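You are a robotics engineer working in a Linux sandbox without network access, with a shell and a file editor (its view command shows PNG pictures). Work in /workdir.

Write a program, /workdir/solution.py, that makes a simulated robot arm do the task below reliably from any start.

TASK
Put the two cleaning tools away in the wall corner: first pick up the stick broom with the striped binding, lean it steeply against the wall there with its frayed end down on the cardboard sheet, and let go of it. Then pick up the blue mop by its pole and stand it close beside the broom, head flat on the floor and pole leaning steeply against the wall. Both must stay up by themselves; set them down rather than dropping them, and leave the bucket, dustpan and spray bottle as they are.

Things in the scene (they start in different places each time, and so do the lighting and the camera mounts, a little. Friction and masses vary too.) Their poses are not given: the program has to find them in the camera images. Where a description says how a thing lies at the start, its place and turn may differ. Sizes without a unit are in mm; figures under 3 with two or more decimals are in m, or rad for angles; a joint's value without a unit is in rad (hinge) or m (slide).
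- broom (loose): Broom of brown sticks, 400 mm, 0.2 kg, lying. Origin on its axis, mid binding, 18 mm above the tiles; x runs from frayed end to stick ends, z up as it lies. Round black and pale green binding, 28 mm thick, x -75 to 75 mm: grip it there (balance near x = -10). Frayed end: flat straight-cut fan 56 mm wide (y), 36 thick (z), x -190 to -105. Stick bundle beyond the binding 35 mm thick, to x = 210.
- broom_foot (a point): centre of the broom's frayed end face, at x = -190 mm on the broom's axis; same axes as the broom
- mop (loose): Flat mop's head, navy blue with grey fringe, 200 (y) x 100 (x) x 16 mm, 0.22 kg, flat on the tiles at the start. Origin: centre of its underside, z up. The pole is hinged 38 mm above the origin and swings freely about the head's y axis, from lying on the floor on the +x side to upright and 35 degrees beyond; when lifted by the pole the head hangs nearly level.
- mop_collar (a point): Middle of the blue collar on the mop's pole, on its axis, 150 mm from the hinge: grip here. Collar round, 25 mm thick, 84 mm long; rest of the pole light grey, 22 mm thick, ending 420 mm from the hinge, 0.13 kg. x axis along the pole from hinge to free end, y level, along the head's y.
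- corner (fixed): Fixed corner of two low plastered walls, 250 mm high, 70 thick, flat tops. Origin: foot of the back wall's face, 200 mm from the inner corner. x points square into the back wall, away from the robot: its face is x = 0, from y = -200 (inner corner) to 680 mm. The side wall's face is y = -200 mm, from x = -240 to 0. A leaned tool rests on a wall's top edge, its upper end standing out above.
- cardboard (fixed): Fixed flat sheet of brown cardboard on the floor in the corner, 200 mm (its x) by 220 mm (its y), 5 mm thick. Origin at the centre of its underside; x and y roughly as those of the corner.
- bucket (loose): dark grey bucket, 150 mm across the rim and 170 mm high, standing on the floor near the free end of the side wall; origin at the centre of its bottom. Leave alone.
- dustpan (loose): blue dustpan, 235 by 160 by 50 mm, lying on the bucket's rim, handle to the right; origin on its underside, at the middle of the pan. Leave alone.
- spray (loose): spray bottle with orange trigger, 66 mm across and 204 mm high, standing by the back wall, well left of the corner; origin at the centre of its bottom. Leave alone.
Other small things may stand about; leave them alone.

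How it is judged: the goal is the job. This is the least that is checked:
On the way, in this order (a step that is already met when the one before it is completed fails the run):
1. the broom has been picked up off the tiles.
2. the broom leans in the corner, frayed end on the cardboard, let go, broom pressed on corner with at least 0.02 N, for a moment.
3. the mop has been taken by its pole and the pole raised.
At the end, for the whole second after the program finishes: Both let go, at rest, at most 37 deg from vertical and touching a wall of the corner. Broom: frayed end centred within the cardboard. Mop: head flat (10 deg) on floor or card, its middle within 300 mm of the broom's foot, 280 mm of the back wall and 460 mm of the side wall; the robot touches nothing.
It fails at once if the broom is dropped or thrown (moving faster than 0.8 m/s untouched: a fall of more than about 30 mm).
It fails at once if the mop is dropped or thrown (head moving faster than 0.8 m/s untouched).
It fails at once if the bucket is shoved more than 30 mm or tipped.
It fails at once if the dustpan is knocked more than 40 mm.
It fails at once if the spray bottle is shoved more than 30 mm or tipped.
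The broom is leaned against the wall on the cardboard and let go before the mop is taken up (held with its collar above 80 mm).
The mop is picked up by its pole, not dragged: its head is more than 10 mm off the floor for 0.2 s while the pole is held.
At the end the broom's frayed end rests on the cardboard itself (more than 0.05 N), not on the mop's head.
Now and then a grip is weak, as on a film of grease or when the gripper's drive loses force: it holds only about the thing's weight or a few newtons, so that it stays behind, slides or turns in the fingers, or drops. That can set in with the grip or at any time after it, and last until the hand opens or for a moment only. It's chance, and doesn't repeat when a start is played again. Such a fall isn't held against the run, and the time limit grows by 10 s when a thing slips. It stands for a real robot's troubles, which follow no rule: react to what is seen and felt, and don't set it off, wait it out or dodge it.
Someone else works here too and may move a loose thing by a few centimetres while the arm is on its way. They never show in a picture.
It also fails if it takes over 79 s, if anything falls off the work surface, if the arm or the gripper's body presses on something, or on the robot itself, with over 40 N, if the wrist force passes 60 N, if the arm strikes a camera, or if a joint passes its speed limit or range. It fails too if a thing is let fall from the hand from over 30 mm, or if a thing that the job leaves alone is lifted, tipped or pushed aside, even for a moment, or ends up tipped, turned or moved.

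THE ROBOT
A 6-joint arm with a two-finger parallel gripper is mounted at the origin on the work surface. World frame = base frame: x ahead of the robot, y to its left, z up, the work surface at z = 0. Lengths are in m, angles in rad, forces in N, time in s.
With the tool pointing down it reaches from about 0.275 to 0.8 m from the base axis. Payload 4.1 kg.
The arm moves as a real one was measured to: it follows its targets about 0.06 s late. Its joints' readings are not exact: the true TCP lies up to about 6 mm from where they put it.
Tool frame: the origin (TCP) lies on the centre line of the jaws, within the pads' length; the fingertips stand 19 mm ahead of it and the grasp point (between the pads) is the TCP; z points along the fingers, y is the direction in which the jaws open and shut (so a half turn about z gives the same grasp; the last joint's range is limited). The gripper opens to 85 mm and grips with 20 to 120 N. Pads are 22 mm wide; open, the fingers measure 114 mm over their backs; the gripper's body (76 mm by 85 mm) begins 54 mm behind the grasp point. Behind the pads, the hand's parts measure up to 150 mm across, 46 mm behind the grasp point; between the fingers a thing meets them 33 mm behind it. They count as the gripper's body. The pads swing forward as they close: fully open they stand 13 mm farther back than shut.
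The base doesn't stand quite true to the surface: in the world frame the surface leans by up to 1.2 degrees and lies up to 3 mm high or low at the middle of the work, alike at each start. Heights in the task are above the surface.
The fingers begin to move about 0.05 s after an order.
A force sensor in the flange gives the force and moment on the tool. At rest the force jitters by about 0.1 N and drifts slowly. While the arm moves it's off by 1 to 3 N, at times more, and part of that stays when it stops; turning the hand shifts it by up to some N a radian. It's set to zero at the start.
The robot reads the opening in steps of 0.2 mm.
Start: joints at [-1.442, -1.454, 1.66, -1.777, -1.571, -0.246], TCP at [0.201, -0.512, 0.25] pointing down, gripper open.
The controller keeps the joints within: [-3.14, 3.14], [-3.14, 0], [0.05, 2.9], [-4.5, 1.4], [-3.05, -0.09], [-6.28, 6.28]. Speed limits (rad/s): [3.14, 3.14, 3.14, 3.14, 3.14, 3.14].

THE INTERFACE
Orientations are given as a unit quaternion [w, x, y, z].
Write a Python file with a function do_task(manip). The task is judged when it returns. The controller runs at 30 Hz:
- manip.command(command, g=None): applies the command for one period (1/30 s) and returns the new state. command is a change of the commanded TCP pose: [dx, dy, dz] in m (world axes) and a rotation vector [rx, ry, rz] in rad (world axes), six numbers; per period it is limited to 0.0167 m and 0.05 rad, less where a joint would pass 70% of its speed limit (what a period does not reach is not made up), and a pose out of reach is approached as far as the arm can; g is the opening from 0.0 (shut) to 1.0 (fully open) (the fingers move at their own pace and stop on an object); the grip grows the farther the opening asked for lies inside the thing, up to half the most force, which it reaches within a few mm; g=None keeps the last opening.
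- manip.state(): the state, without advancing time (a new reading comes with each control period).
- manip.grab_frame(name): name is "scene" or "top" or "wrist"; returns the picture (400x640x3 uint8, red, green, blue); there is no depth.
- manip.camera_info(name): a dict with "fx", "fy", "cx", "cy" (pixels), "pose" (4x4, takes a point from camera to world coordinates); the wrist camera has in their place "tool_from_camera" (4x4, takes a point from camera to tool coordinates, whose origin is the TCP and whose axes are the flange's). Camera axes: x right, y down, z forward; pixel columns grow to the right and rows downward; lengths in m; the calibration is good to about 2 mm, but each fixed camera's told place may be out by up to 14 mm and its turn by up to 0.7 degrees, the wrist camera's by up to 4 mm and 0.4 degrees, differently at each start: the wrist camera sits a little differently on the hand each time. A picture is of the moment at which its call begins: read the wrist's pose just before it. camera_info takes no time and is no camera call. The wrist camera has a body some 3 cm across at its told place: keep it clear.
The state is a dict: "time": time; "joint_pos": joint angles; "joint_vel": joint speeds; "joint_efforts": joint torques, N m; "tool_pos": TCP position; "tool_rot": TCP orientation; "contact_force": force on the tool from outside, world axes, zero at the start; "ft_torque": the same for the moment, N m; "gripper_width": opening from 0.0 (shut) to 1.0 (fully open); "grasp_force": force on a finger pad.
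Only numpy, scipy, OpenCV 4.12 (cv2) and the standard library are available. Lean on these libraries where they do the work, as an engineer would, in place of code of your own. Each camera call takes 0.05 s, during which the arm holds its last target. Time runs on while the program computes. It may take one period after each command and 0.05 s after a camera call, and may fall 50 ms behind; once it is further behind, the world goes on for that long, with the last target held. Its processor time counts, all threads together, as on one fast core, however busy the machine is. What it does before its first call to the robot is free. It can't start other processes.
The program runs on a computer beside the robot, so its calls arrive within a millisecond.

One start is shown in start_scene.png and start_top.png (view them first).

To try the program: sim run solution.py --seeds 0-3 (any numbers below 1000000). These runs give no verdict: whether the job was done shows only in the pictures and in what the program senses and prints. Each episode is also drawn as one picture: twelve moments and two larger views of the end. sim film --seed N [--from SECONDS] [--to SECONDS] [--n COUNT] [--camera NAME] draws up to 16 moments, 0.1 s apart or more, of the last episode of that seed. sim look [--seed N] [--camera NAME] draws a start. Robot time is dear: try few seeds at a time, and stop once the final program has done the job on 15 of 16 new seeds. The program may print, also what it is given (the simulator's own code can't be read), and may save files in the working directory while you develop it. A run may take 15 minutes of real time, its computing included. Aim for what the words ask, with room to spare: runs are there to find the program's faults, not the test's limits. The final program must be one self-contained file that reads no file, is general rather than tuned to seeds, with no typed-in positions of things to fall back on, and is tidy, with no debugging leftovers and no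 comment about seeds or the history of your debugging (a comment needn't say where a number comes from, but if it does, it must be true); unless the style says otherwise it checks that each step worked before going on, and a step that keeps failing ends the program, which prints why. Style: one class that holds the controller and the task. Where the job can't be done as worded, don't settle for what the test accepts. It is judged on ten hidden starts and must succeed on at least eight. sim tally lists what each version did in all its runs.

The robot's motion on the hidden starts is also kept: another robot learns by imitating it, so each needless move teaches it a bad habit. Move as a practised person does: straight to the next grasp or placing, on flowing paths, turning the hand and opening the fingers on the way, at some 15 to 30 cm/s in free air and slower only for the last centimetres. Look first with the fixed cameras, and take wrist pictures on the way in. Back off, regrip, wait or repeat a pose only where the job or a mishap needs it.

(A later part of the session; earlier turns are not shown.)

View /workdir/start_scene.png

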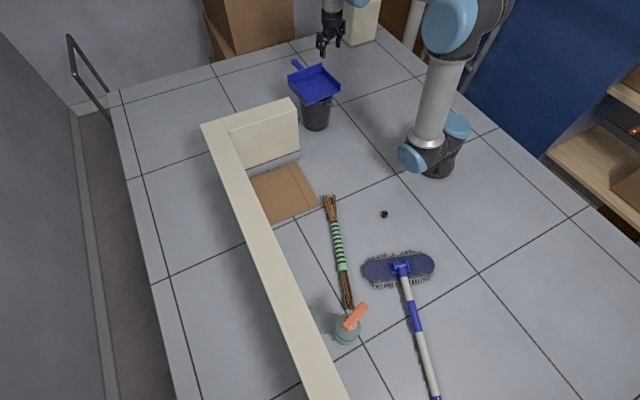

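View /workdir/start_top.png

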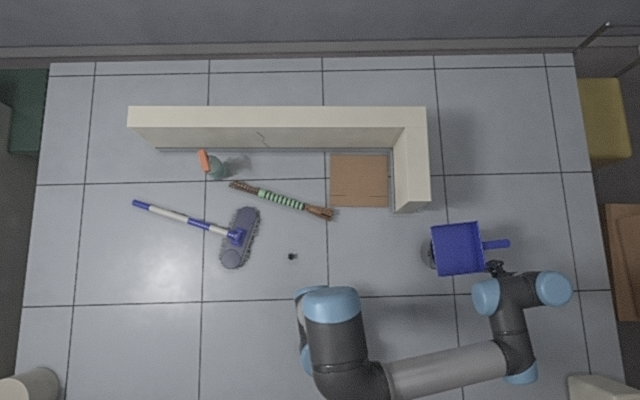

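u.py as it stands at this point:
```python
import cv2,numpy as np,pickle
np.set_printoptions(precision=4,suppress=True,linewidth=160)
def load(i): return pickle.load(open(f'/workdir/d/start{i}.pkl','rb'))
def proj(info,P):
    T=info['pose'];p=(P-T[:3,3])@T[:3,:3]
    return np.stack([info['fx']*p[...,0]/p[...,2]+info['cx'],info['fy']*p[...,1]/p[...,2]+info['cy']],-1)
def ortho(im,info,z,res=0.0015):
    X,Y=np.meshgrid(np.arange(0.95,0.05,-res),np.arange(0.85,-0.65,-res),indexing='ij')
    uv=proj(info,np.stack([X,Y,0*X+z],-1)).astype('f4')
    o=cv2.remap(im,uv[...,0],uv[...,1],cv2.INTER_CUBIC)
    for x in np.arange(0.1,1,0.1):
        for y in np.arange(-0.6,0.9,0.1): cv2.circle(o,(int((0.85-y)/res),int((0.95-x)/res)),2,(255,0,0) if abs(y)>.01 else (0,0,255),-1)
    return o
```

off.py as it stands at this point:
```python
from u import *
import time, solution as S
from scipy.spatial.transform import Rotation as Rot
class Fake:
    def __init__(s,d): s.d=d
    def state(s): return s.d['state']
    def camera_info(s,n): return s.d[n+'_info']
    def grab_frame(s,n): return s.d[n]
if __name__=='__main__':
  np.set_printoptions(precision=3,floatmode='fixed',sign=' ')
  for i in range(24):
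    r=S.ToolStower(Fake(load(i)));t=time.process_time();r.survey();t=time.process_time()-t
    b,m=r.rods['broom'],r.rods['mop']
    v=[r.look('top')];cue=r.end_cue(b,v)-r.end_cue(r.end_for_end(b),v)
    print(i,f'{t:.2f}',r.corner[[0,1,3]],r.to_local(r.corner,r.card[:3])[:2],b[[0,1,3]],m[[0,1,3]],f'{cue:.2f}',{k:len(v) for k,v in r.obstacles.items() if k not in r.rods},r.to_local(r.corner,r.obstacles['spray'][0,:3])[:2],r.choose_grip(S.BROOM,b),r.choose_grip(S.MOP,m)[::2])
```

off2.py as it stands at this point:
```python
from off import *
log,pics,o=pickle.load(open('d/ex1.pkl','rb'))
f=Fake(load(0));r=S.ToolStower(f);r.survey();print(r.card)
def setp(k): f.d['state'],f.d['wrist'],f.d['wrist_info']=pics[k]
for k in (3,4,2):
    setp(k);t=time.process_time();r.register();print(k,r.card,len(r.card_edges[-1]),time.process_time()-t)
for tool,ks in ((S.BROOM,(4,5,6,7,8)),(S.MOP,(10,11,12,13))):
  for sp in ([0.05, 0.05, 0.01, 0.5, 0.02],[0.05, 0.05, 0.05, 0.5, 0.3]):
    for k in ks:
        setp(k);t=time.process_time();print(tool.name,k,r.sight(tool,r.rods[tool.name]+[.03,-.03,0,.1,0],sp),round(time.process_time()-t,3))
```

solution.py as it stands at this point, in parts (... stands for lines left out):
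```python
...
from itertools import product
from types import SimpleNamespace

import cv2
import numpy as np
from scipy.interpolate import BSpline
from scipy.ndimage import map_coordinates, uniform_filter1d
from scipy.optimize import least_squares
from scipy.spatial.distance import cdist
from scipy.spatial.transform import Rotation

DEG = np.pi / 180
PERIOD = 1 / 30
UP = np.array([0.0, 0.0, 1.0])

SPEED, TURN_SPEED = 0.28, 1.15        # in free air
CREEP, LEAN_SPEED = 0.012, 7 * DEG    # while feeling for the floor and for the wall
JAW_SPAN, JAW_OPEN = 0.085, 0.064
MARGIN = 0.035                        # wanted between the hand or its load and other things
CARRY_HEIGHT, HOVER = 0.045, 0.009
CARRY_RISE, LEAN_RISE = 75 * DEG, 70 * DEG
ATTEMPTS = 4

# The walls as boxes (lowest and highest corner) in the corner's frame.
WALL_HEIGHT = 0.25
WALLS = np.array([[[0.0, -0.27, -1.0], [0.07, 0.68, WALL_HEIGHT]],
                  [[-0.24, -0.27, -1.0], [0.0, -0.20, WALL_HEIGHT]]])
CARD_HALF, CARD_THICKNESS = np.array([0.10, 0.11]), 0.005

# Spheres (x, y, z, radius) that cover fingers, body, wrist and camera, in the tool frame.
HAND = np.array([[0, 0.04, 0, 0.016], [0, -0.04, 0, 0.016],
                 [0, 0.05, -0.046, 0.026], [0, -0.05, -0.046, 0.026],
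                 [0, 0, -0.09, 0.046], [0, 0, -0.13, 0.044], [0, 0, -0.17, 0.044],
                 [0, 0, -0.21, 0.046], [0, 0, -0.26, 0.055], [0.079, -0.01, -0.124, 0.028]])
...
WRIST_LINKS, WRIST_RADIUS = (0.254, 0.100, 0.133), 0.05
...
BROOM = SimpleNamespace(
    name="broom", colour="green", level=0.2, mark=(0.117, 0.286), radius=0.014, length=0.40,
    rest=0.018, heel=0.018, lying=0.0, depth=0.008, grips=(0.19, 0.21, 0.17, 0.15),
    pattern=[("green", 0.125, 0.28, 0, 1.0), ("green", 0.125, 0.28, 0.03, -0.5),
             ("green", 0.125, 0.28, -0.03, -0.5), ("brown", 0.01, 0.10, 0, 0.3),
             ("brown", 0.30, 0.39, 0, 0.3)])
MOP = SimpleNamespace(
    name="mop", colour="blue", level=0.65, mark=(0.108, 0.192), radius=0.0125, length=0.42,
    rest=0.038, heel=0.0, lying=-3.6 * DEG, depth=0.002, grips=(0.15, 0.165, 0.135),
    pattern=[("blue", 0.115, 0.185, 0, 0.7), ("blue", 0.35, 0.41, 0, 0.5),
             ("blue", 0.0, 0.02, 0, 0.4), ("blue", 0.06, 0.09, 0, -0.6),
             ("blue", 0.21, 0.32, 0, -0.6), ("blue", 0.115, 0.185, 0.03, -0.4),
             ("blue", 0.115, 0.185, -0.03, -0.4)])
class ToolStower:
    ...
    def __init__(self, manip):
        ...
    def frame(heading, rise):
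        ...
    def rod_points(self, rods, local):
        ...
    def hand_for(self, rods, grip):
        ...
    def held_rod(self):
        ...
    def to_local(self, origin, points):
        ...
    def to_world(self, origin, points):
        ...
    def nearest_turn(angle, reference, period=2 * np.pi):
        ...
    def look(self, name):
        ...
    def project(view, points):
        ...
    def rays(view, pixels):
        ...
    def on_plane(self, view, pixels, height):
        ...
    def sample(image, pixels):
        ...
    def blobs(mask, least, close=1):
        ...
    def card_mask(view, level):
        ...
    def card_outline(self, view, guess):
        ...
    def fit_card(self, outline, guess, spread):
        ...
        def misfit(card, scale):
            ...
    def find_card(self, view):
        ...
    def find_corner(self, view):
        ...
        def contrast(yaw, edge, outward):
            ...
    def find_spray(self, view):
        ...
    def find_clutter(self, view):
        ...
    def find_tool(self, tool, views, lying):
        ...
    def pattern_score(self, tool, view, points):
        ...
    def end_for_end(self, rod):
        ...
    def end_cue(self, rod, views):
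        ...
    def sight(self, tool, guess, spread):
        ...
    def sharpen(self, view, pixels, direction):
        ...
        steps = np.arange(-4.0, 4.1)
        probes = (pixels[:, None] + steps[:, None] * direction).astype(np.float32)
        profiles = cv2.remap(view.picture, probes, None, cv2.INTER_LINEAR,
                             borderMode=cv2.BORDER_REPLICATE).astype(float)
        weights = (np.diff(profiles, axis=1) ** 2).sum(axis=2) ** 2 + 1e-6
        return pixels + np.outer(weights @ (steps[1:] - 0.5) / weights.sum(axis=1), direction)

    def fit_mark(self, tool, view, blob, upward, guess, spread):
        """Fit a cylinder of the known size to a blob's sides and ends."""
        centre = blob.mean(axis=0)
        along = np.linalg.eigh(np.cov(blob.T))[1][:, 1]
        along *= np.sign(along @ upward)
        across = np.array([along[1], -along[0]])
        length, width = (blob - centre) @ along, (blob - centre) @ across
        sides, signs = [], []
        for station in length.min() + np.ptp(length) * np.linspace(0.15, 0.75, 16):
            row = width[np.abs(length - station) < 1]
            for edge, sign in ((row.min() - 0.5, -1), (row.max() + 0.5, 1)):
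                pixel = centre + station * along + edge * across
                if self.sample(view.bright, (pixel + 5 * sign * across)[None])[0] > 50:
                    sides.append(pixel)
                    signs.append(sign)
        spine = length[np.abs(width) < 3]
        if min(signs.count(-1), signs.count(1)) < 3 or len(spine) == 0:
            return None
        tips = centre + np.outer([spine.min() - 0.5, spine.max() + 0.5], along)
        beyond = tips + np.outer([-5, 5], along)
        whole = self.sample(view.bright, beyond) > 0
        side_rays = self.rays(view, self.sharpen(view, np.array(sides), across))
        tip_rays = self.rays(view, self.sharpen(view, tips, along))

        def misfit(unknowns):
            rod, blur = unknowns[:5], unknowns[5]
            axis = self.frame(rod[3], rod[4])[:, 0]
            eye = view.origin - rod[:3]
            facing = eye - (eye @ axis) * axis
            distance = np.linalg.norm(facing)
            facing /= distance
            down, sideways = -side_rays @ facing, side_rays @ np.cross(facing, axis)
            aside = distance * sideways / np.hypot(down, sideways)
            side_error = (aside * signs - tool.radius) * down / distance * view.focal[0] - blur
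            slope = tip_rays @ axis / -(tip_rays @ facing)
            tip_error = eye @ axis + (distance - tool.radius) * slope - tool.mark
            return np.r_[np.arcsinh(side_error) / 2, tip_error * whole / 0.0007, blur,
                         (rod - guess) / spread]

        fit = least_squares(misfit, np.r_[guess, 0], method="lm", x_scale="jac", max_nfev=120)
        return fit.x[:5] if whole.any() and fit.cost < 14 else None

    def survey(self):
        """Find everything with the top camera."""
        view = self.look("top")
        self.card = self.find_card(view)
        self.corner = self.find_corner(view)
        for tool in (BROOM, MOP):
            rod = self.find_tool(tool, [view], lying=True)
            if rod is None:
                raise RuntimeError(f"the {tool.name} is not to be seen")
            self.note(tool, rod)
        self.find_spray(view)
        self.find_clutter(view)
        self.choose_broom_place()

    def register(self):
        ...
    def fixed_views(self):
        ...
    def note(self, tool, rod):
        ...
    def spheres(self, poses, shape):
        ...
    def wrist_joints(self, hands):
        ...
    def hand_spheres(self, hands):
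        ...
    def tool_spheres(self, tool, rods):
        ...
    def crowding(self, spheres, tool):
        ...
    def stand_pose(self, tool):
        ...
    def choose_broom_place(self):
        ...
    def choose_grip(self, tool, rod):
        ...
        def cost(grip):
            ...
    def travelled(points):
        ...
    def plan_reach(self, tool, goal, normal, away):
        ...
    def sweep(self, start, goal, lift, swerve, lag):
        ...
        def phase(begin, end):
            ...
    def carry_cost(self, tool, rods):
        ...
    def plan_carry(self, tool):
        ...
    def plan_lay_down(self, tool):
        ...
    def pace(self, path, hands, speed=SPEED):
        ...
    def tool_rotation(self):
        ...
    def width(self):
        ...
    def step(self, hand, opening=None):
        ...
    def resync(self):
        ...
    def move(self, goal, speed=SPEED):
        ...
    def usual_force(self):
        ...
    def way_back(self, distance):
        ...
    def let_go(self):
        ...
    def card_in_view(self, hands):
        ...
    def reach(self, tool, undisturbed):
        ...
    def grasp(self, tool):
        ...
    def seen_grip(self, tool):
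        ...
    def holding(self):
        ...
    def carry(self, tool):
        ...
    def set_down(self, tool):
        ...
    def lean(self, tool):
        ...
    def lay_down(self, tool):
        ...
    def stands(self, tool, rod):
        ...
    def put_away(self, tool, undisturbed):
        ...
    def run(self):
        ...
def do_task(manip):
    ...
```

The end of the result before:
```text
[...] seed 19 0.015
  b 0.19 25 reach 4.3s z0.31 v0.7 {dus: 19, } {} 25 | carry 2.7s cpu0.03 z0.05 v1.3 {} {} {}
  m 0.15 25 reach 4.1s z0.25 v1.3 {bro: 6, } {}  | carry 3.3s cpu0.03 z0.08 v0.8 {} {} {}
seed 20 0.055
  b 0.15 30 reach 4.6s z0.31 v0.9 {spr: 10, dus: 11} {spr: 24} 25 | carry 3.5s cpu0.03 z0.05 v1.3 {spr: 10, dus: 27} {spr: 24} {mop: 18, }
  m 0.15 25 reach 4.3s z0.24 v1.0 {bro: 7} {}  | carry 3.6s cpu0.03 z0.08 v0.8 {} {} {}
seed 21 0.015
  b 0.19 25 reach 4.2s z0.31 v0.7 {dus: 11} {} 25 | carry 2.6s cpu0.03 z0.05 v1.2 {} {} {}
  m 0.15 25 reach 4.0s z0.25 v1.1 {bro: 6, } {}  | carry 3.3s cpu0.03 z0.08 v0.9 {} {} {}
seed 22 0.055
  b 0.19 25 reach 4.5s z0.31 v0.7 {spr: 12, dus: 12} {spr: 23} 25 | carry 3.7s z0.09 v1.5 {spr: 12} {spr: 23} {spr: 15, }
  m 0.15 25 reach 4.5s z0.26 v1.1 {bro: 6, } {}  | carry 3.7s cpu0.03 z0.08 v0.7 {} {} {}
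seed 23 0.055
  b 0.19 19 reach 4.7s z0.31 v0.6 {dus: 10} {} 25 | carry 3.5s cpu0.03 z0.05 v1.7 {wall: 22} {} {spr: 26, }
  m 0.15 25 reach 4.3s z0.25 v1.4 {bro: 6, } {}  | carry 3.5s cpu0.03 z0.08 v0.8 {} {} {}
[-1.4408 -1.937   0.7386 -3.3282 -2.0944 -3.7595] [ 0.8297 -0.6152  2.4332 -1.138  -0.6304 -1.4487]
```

```bash
cd /workdir; cat > dev.py <<'E'
import sys,pickle,hashlib,time,numpy as np
sys.path.insert(0,'/workdir')
import solution as S
np.set_printoptions(precision=3,suppress=True,linewidth=200)
class Proxy:
    def __init__(s,m): s.m=m;s.log=[];s.pics=[];s.tamper=None
    def state(s): return s.m.state()
    def camera_info(s,n): return s.m.camera_info(n)
    def grab_frame(s,n):
        st=s.m.state();im=s.m.grab_frame(n);s.pics.append((st,im,s.m.camera_info(n),n));return im
    def command(s,c,g=None):
        if s.tamper: g=s.tamper(g)
        st=s.m.command(c,g);s.log.append((c,g,st));return st
def fmt(x):
    if isinstance(x,np.ndarray): return str(x)
    return getattr(x,'name',str(x))
def trace(name):
    f=getattr(S.ToolStower,name,None)
    if f is None or hasattr(f,'traced'): return
    def w(self,*a,**k):
        o=f(self,*a,**k);st=self.manip.state()
        if not(name=='sight' and self.grip is not None):
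            ex=f"hand{self.hand} w{st['gripper_width']*85:.1f} gf{st['grasp_force']:.0f}" if name in('reach','grasp','carry','set_down','lean','lay_down') else ''
            if name=='grasp': ex+=f' grip{self.grip} bias{self.grip_bias}'
            if name=='register': ex=f'{self.card} n={len(self.card_edges[-1])} shift{self.camera_shift}'
            if name=='set_down': ex+=f' over={(self.held_rod()-self.stand_pose(a[0]))[2]*1000:.1f}mm'
            if name=='lean': ex+=f' rise={np.degrees(self.held_rod()[4]):.1f}'
            print(f"{st['time']:5.2f} p{len(self.manip.pics)-1} {name} {fmt(a[0]) if a else ''} -> {fmt(o)} {ex}")
        return o
    w.traced=1;setattr(S.ToolStower,name,w)
for n in 'register sight seen_grip reach grasp carry set_down lean lay_down find_tool stands'.split(): trace(n)
def do_task(m,hook=None):
    p=Proxy(m)
    if hook: hook(p)
    try: S.do_task(p)
    finally:
        h=hashlib.md5(repr(m.camera_info('top')).encode()).hexdigest()[:6] if 0 else '%06d'%int(abs(m.camera_info('top')['pose'][0,3])*1e6)
        print('log',h);pickle.dump((p.log,p.pics),open(f'/workdir/d/run_{h}.pkl','wb'))
E
cat > mont.py <<'E'
import sys
from u import *
log,pics=pickle.load(open(f'd/run_{sys.argv[1]}.pkl','rb'))
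ks=[int(k) for k in sys.argv[2:]] or range(len(pics))
im=[]
for k in ks:
    i=cv2.resize(pics[k][1],(480,300),interpolation=cv2.INTER_AREA);cv2.putText(i,f"{k} t={pics[k][0]['time']:.1f}",(5,20),0,.7,(255,0,0),2);im.append(i)
while len(im)%4: im.append(im[0]*0)
cv2.imwrite('m.png',np.vstack([np.hstack(im[i:i+4]) for i in range(0,len(im),4)])[...,::-1])
E
sim run dev.py --seeds 0
```

```text
seed 0: ran (24.12 s, 0.23 s of it while the program computed)
  peaks (forces smoothed over 0.04 s; joint_speed as a share of its limit): {'wrist_N': 13.57, 'joint_speed': 0.44}
  printed:
     0.15 p0 find_tool broom -> [ 0.457 -0.171  0.018  1.431  0.   ] 
     0.15 p0 find_tool mop -> [ 0.351  0.318  0.038  1.361 -0.063] 
     2.53 p1 register  -> None [ 0.511 -0.349  0.004 -0.087] n=122 shift{'top': array([-0.005,  0.004, -0.001])}
     3.12 p2 sight broom -> [ 0.453 -0.174  0.015  1.478 -0.002] 
     3.47 p3 sight broom -> [ 0.456 -0.179  0.014  1.482 -0.003] 
     3.85 p4 sight broom -> [ 0.457 -0.18   0.016  1.477  0.002] 
     4.65 p4 reach broom -> True hand[ 0.474  0.009  0.024  1.477 -0.434] w63.9 gf0
     5.07 p5 seen_grip broom -> [ 0.185 -0.005  0.325] 
     5.07 p5 grasp broom -> True hand[ 0.474  0.009  0.024  1.477 -0.434] w26.1 gf59 grip[0.19  0.008 0.436] bias[-0.005 -0.013 -0.112]
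     5.89 p6 seen_grip broom -> [0.192 0.006 0.375] 
     6.67 p7 seen_grip broom -> [0.191 0.006 0.387] 
     7.46 p8 seen_grip broom -> [0.189 0.011 0.47 ] 
     8.46 p8 carry broom -> True hand[ 0.566 -0.301  0.204 -0.13   0.839] w26.1 gf59
     8.51 p9 seen_grip broom -> [0.19  0.012 0.465] 
    10.18 p9 set_down broom -> True hand[ 0.566 -0.301  0.184 -0.13   0.839] w26.1 gf60 over=-10.3mm
    10.84 p9 lean broom -> None hand[ 0.581 -0.303  0.182 -0.13   0.758] w26.1 gf61 rise=70.3
    broom None
    14.29 p10 sight mop -> [ 0.327  0.312  0.045  1.34  -0.061] 
    14.64 p11 sight mop -> [ 0.329  0.313  0.045  1.346 -0.064] 
    14.99 p12 sight mop -> [ 0.329  0.313  0.045  1.342 -0.071] 
    15.79 p12 reach mop -> True hand[ 0.363  0.459  0.036  1.342 -0.507] w63.9 gf0
    16.24 p13 seen_grip mop -> [0.148 0.002 0.443] 
    16.24 p13 grasp mop -> True hand[ 0.363  0.459  0.037  1.342 -0.507] w23.0 gf59 grip[0.15  0.002 0.436] bias[-0.002  0.     0.006]
    17.16 p14 seen_grip mop -> [0.151 0.003 0.447] 
    18.11 p15 seen_grip mop -> [0.152 0.004 0.446] 
    19.06 p16 seen_grip mop -> [0.153 0.004 0.426] 
    20.29 p16 carry mop -> True hand[ 0.598 -0.134  0.192 -0.13   0.873] w23.0 gf59
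    20.34 p17 seen_grip mop -> [0.152 0.003 0.426] 
    20.84 p17 set_down mop -> True hand[ 0.598 -0.134  0.186 -0.13   0.873] w23.0 gf59 over=3.5mm
    21.38 p17 lean mop -> None hand[ 0.607 -0.135  0.184 -0.13   0.808] w23.0 gf60 rise=71.3
    mop None
    log 230552
seed 0 drawn, picture: /workdir/pics/film_26_0.png
1 run
```

```bash
cd /workdir; python3 mont.py 230552 2 3 4 5 6 7 8 9 12 13 14 15 16 17
```

View /workdir/pics/film_26_0.png

View /workdir/m.png

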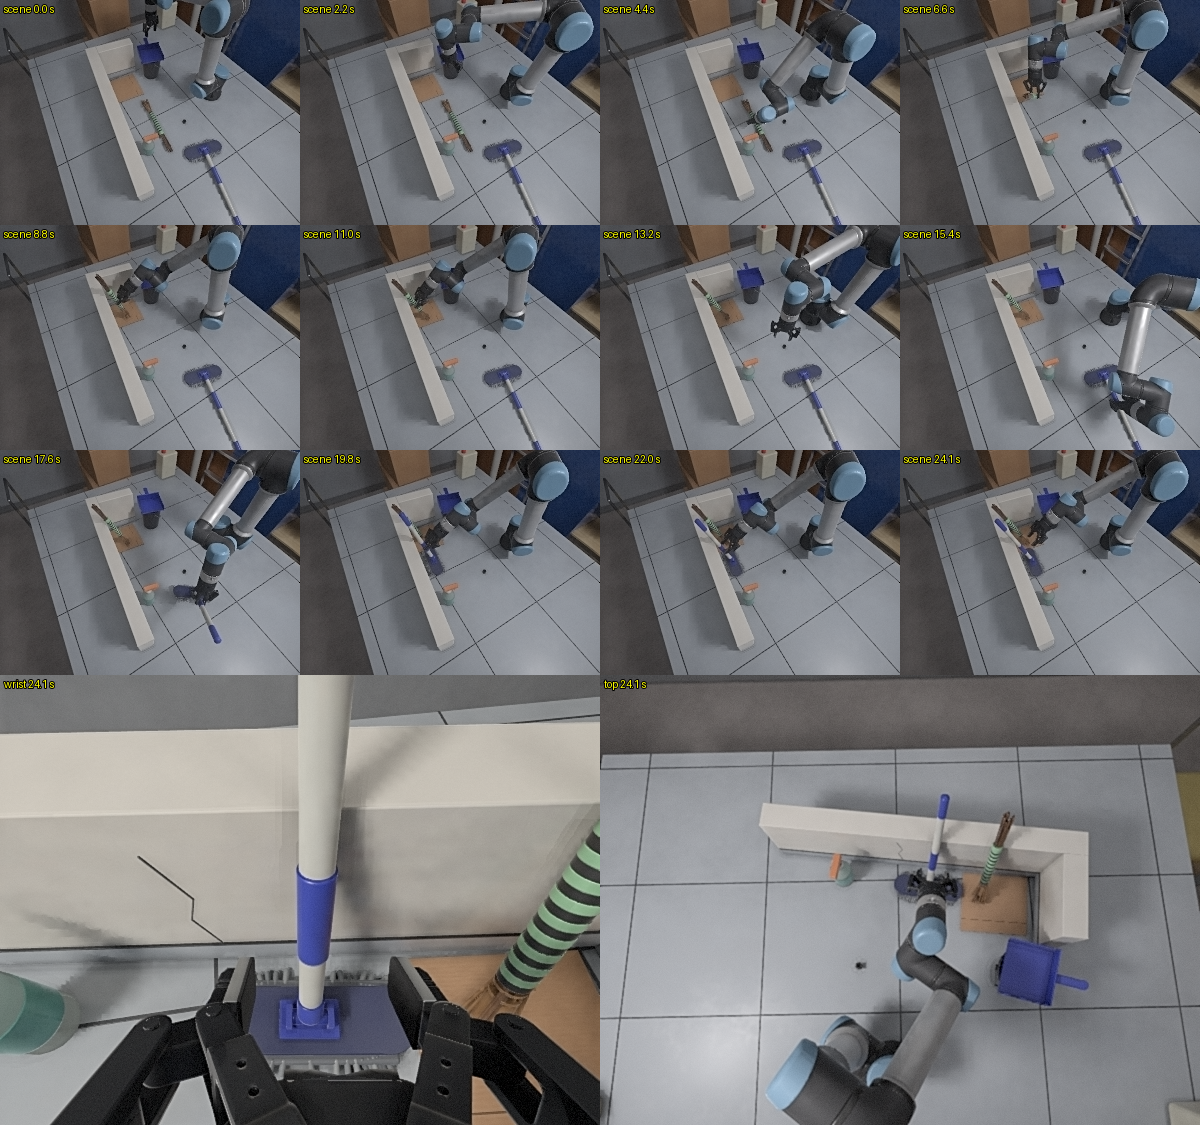

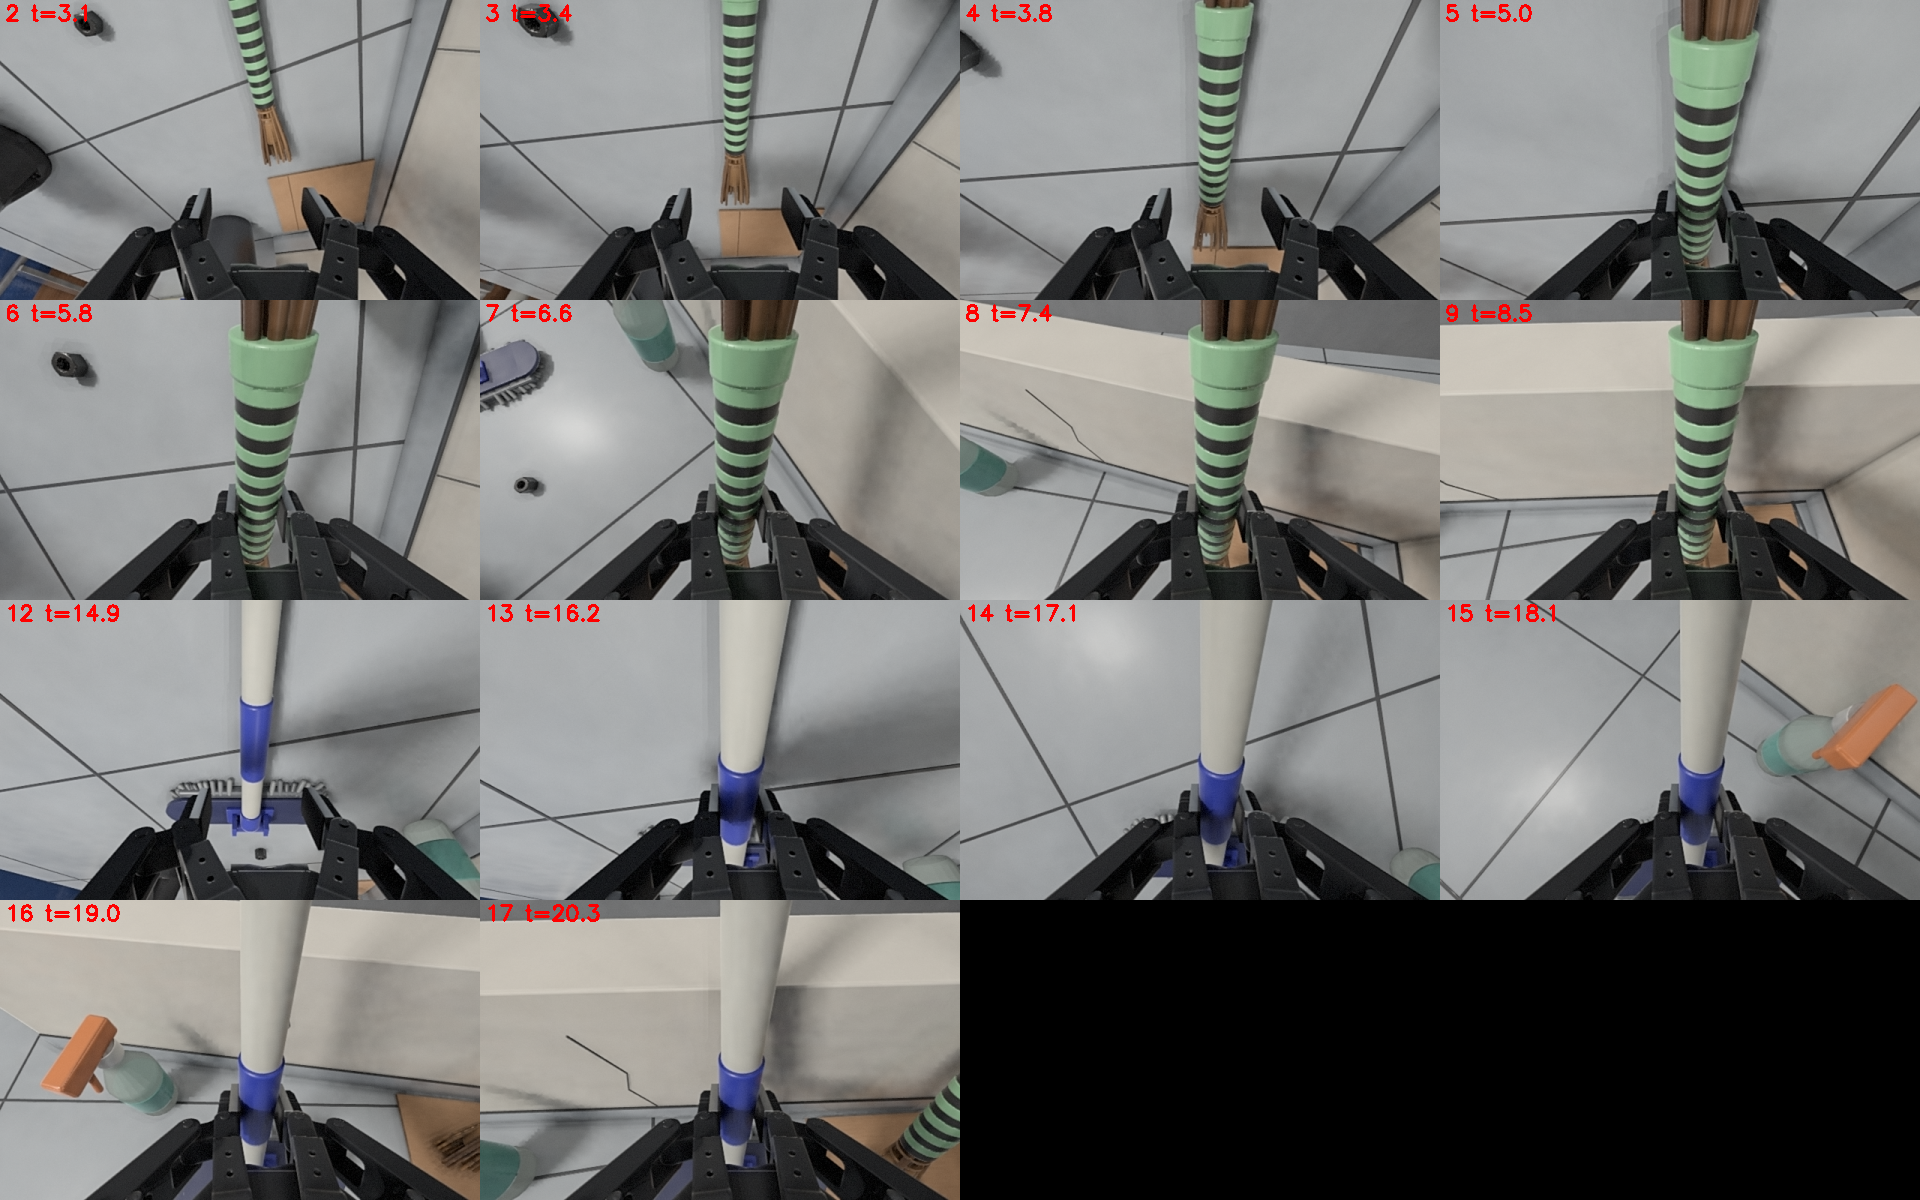

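```bash
cd /workdir; cat > ed.py <<'E'
s=open('/workdir/solution.py').read()
def rep(a,b):
    global s
    assert s.count(a)==1,(s.count(a),a)
    s=s.replace(a,b)
def between(a,b,new):
    global s
    i=s.index(a);j=s.index(b,i);s=s[:i]+new+s[j:]
def save(): open('/workdir/solution.py','w').write(s)
E
python3 - <<'E'
from ed import *
rep("from scipy.spatial.distance","from scipy.signal import find_peaks\nfrom scipy.spatial.distance")
rep("ATTEMPTS = 4\n","ATTEMPTS = 4\nSTRIPE_PITCH = 0.0162                 # of the broom's binding\nPALM_ROW = 335                        # below this row the wrist camera sees the gripper\n")
between("    def fit_mark(","    def survey(",'''    def stripes(self, view, tips):
        """The middles of an unbroken run of the binding's black stripes, from the upper end down."""
        line = np.linspace(tips[1], tips[0], int(np.linalg.norm(tips[1] - tips[0])))
        darkness = -np.log(self.sample(view.bright.astype(np.float32), line) + 8)
        _, found = find_peaks(darkness, prominence=0.3, width=1)
        middles = (found["left_ips"] + found["right_ips"]) / 2
        gaps = np.diff(middles)
        irregular = np.flatnonzero(np.abs(gaps[1:] / gaps[:-1] - 0.93) > 0.25)
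        middles = middles[:irregular[0] + 2] if len(irregular) else middles
        if len(middles) < 4:
            return np.zeros((0, 2))
        return line[0] + np.outer(middles, line[1] - line[0])

    def fit_mark(self, tool, view, blob, upward, guess, spread):
        """Fit a cylinder of the known size to a blob's sides, ends and stripes."""
        centre = blob.mean(axis=0)
        along = np.linalg.eigh(np.cov(blob.T))[1][:, 1]
        along *= np.sign(along @ upward)
        across = np.array([along[1], -along[0]])
        length, width = (blob - centre) @ along, (blob - centre) @ across
        sides, signs = [], []
        for station in length.min() + np.ptp(length) * np.linspace(0.15, 0.72, 16):
            row = width[np.abs(length - station) < 1]
            for edge, sign in ((row.min() - 0.5, -1), (row.max() + 0.5, 1)):
                pixel = centre + station * along + edge * across
                if self.sample(view.bright, (pixel + 5 * sign * across)[None])[0] > 50:
                    sides.append(pixel)
                    signs.append(sign)
        spine = length[np.abs(width) < 3]
        if min(signs.count(-1), signs.count(1)) < 3 or np.ptp(np.r_[spine, 0]) < 20:
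            return None
        tips = centre + np.outer([spine.min() - 0.5, spine.max() + 0.5], along)
        beyond = tips + np.outer([-5, 5], along)
        whole = (self.sample(view.bright, beyond) > 0) & (tips[:, 1] < PALM_ROW)
        stripes = self.stripes(view, tips) if tool is BROOM else np.zeros((0, 2))
        side_rays = self.rays(view, self.sharpen(view, np.array(sides), across))
        spine_rays = self.rays(view, np.r_[self.sharpen(view, tips, along), stripes])
        if len(stripes) and whole.all():
            whole[0] = False              # the lower end is often in the hand's shadow

        def misfit(unknowns):
            rod, blur, first_stripe = unknowns[:5], unknowns[5], unknowns[6]
            axis = self.frame(rod[3], rod[4])[:, 0]
            eye = view.origin - rod[:3]
            facing = eye - (eye @ axis) * axis
            distance = np.linalg.norm(facing)
            facing /= distance
            down, sideways = -side_rays @ facing, side_rays @ np.cross(facing, axis)
            aside = distance * sideways / np.hypot(down, sideways)
            side_error = (aside * signs - tool.radius) * down / distance * view.focal[0] - blur
            slope = spine_rays @ axis / -(spine_rays @ facing)
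            stations = eye @ axis + (distance - tool.radius) * slope
            stripe_error = stations[2:] - first_stripe + STRIPE_PITCH * np.arange(len(stripes))
            return np.r_[np.arcsinh(side_error) / 2, (stations[:2] - tool.mark) * whole / 0.0007,
                         np.arcsinh(stripe_error / 0.0003), blur, first_stripe - tool.mark[1],
                         (rod - guess) / spread]

        fit = least_squares(misfit, np.r_[guess, 0, tool.mark[1] - 0.026], method="lm",
                            x_scale="jac", max_nfev=200)
        return fit.x[:5] if whole.any() and fit.cost < 20 else None

''')
save()
E
cat > off3.py <<'E'
from off import *
import sys
exec(open('off2.py').read())
log,pics=pickle.load(open('d/run_230552.pkl','rb'))
ls=S.least_squares
def L(*a,**k):
    o=ls(*a,**k);print('   cost %.1f nfev %d'%(o.cost,o.nfev),o.x[5:],end=' ');return o
S.least_squares=L
for k in (2,3,4):
    f.d['state'],f.d['wrist'],f.d['wrist_info']=pics[k][:3];print(r.sight(S.BROOM,r.rods['broom'],[0.05, 0.05, 0.01, 0.5, 0.02]))
r.grip_bias=0
for tool,ks in ((S.BROOM,range(5,10)),(S.MOP,range(13,18))):
  for k in ks:
    f.d['state'],f.d['wrist'],f.d['wrist_info']=pics[k][:3];st=r.state=pics[k][0];R=r.tool_rotation().as_matrix()
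    hd=np.arctan2(R[0,1],-R[1,1]);r.hand=np.r_[st['tool_pos'],hd,np.arctan2(R[2,0],-R[2,2])];r.grip=np.array([tool.grips[0],tool.depth,.436])
    t=time.process_time();print(k,r.seen_grip(tool),round(time.process_time()-t,3))
E
OMP_NUM_THREADS=1 python3 off3.py
```

```text
[ 0.5161 -0.353   0.005  -0.0989]
3 [ 0.5109 -0.3491  0.0045 -0.0871] 128 0.02114572399999992
4 [ 0.5112 -0.349   0.0059 -0.0856] 83 0.021535000999999943
2 [ 0.5104 -0.3476  0.0071 -0.0877] 71 0.022343336000000047
broom 4 [ 0.4551 -0.1717  0.0189  1.4877 -0.0008] 0.032
broom 5 [ 0.4533 -0.1735  0.0198  1.4731 -0.003 ] 0.03
broom 6 [ 0.4552 -0.1739  0.0198  1.4792 -0.0003] 0.029
broom 7 [ 0.4559 -0.1742  0.0209  1.4774 -0.0032] 0.034
broom 8 [ 0.4566 -0.173   0.0212  1.4763 -0.001 ] 0.036
broom 4 [ 0.4551 -0.1718  0.019   1.4878 -0.0017] 0.036
broom 5 [ 0.4533 -0.1737  0.0199  1.473  -0.0054] 0.045
broom 6 [ 0.4552 -0.1739  0.0198  1.4792 -0.0004] 0.031
broom 7 [ 0.4559 -0.1742  0.0209  1.4774 -0.0041] 0.037
broom 8 [ 0.4566 -0.1731  0.0213  1.4763 -0.0012] 0.036
mop 10 [ 0.3272  0.3129  0.0459  1.3402 -0.0634] 0.025
mop 11 [ 0.3279  0.313   0.0456  1.3427 -0.0641] 0.027
mop 12 [ 0.3293  0.3132  0.0451  1.3447 -0.0657] 0.027
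mop 13 [ 0.3295  0.3135  0.045   1.3419 -0.0684] 0.029
mop 10 [ 0.3266  0.3096  0.0504  1.3437 -0.1461] 0.027
mop 11 [ 0.3271  0.3086  0.0503  1.3468 -0.1567] 0.028
mop 12 [ 0.3283  0.308   0.0482  1.3485 -0.1363] 0.025
mop 13 [ 0.3283  0.3079  0.0473  1.3452 -0.1229] 0.03
   cost 3.8 nfev 21 [-0.4982  0.2267] [ 0.4526 -0.1718  0.019   1.4709 -0.0014]
   cost 2.9 nfev 17 [-0.3288  0.259 ] [ 0.4561 -0.1728  0.0202  1.4795 -0.002 ]
   cost 4.6 nfev 23 [-0.731   0.2593] [ 0.4558 -0.1732  0.0209  1.4737 -0.0023]
   cost 12.1 nfev 23 [-0.4485  0.2583] 5 [0.1829 0.0039 0.4293] 0.035
   cost 11.6 nfev 45 [-0.5606  0.2748] 6 [0.1826 0.0036 0.432 ] 0.061
   cost 17.9 nfev 25 [-0.3565  0.2743] 7 [0.183  0.0042 0.4263] 0.037
   cost 14.6 nfev 30 [-0.0604  0.2746] 8 [0.1828 0.0037 0.4302] 0.04
   cost 7.1 nfev 25 [-0.756   0.2586] 9 [0.1827 0.0035 0.4326] 0.037
   cost 1.5 nfev 9 [0.2715 0.192 ] 13 [0.1481 0.002  0.4444] 0.021
   cost 4.6 nfev 80 [-0.2293  0.192 ] 14 [0.1512 0.0039 0.4556] 0.095
   cost 10.3 nfev 11 [0.0194 0.192 ] 15 [0.1515 0.0047 0.4494] 0.021
   cost 5.1 nfev 11 [0.0822 0.192 ] 16 [0.15   0.0032 0.4385] 0.023
   cost 0.7 nfev 8 [0.1322 0.192 ] 17 [0.1504 0.0032 0.4321] 0.018
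```

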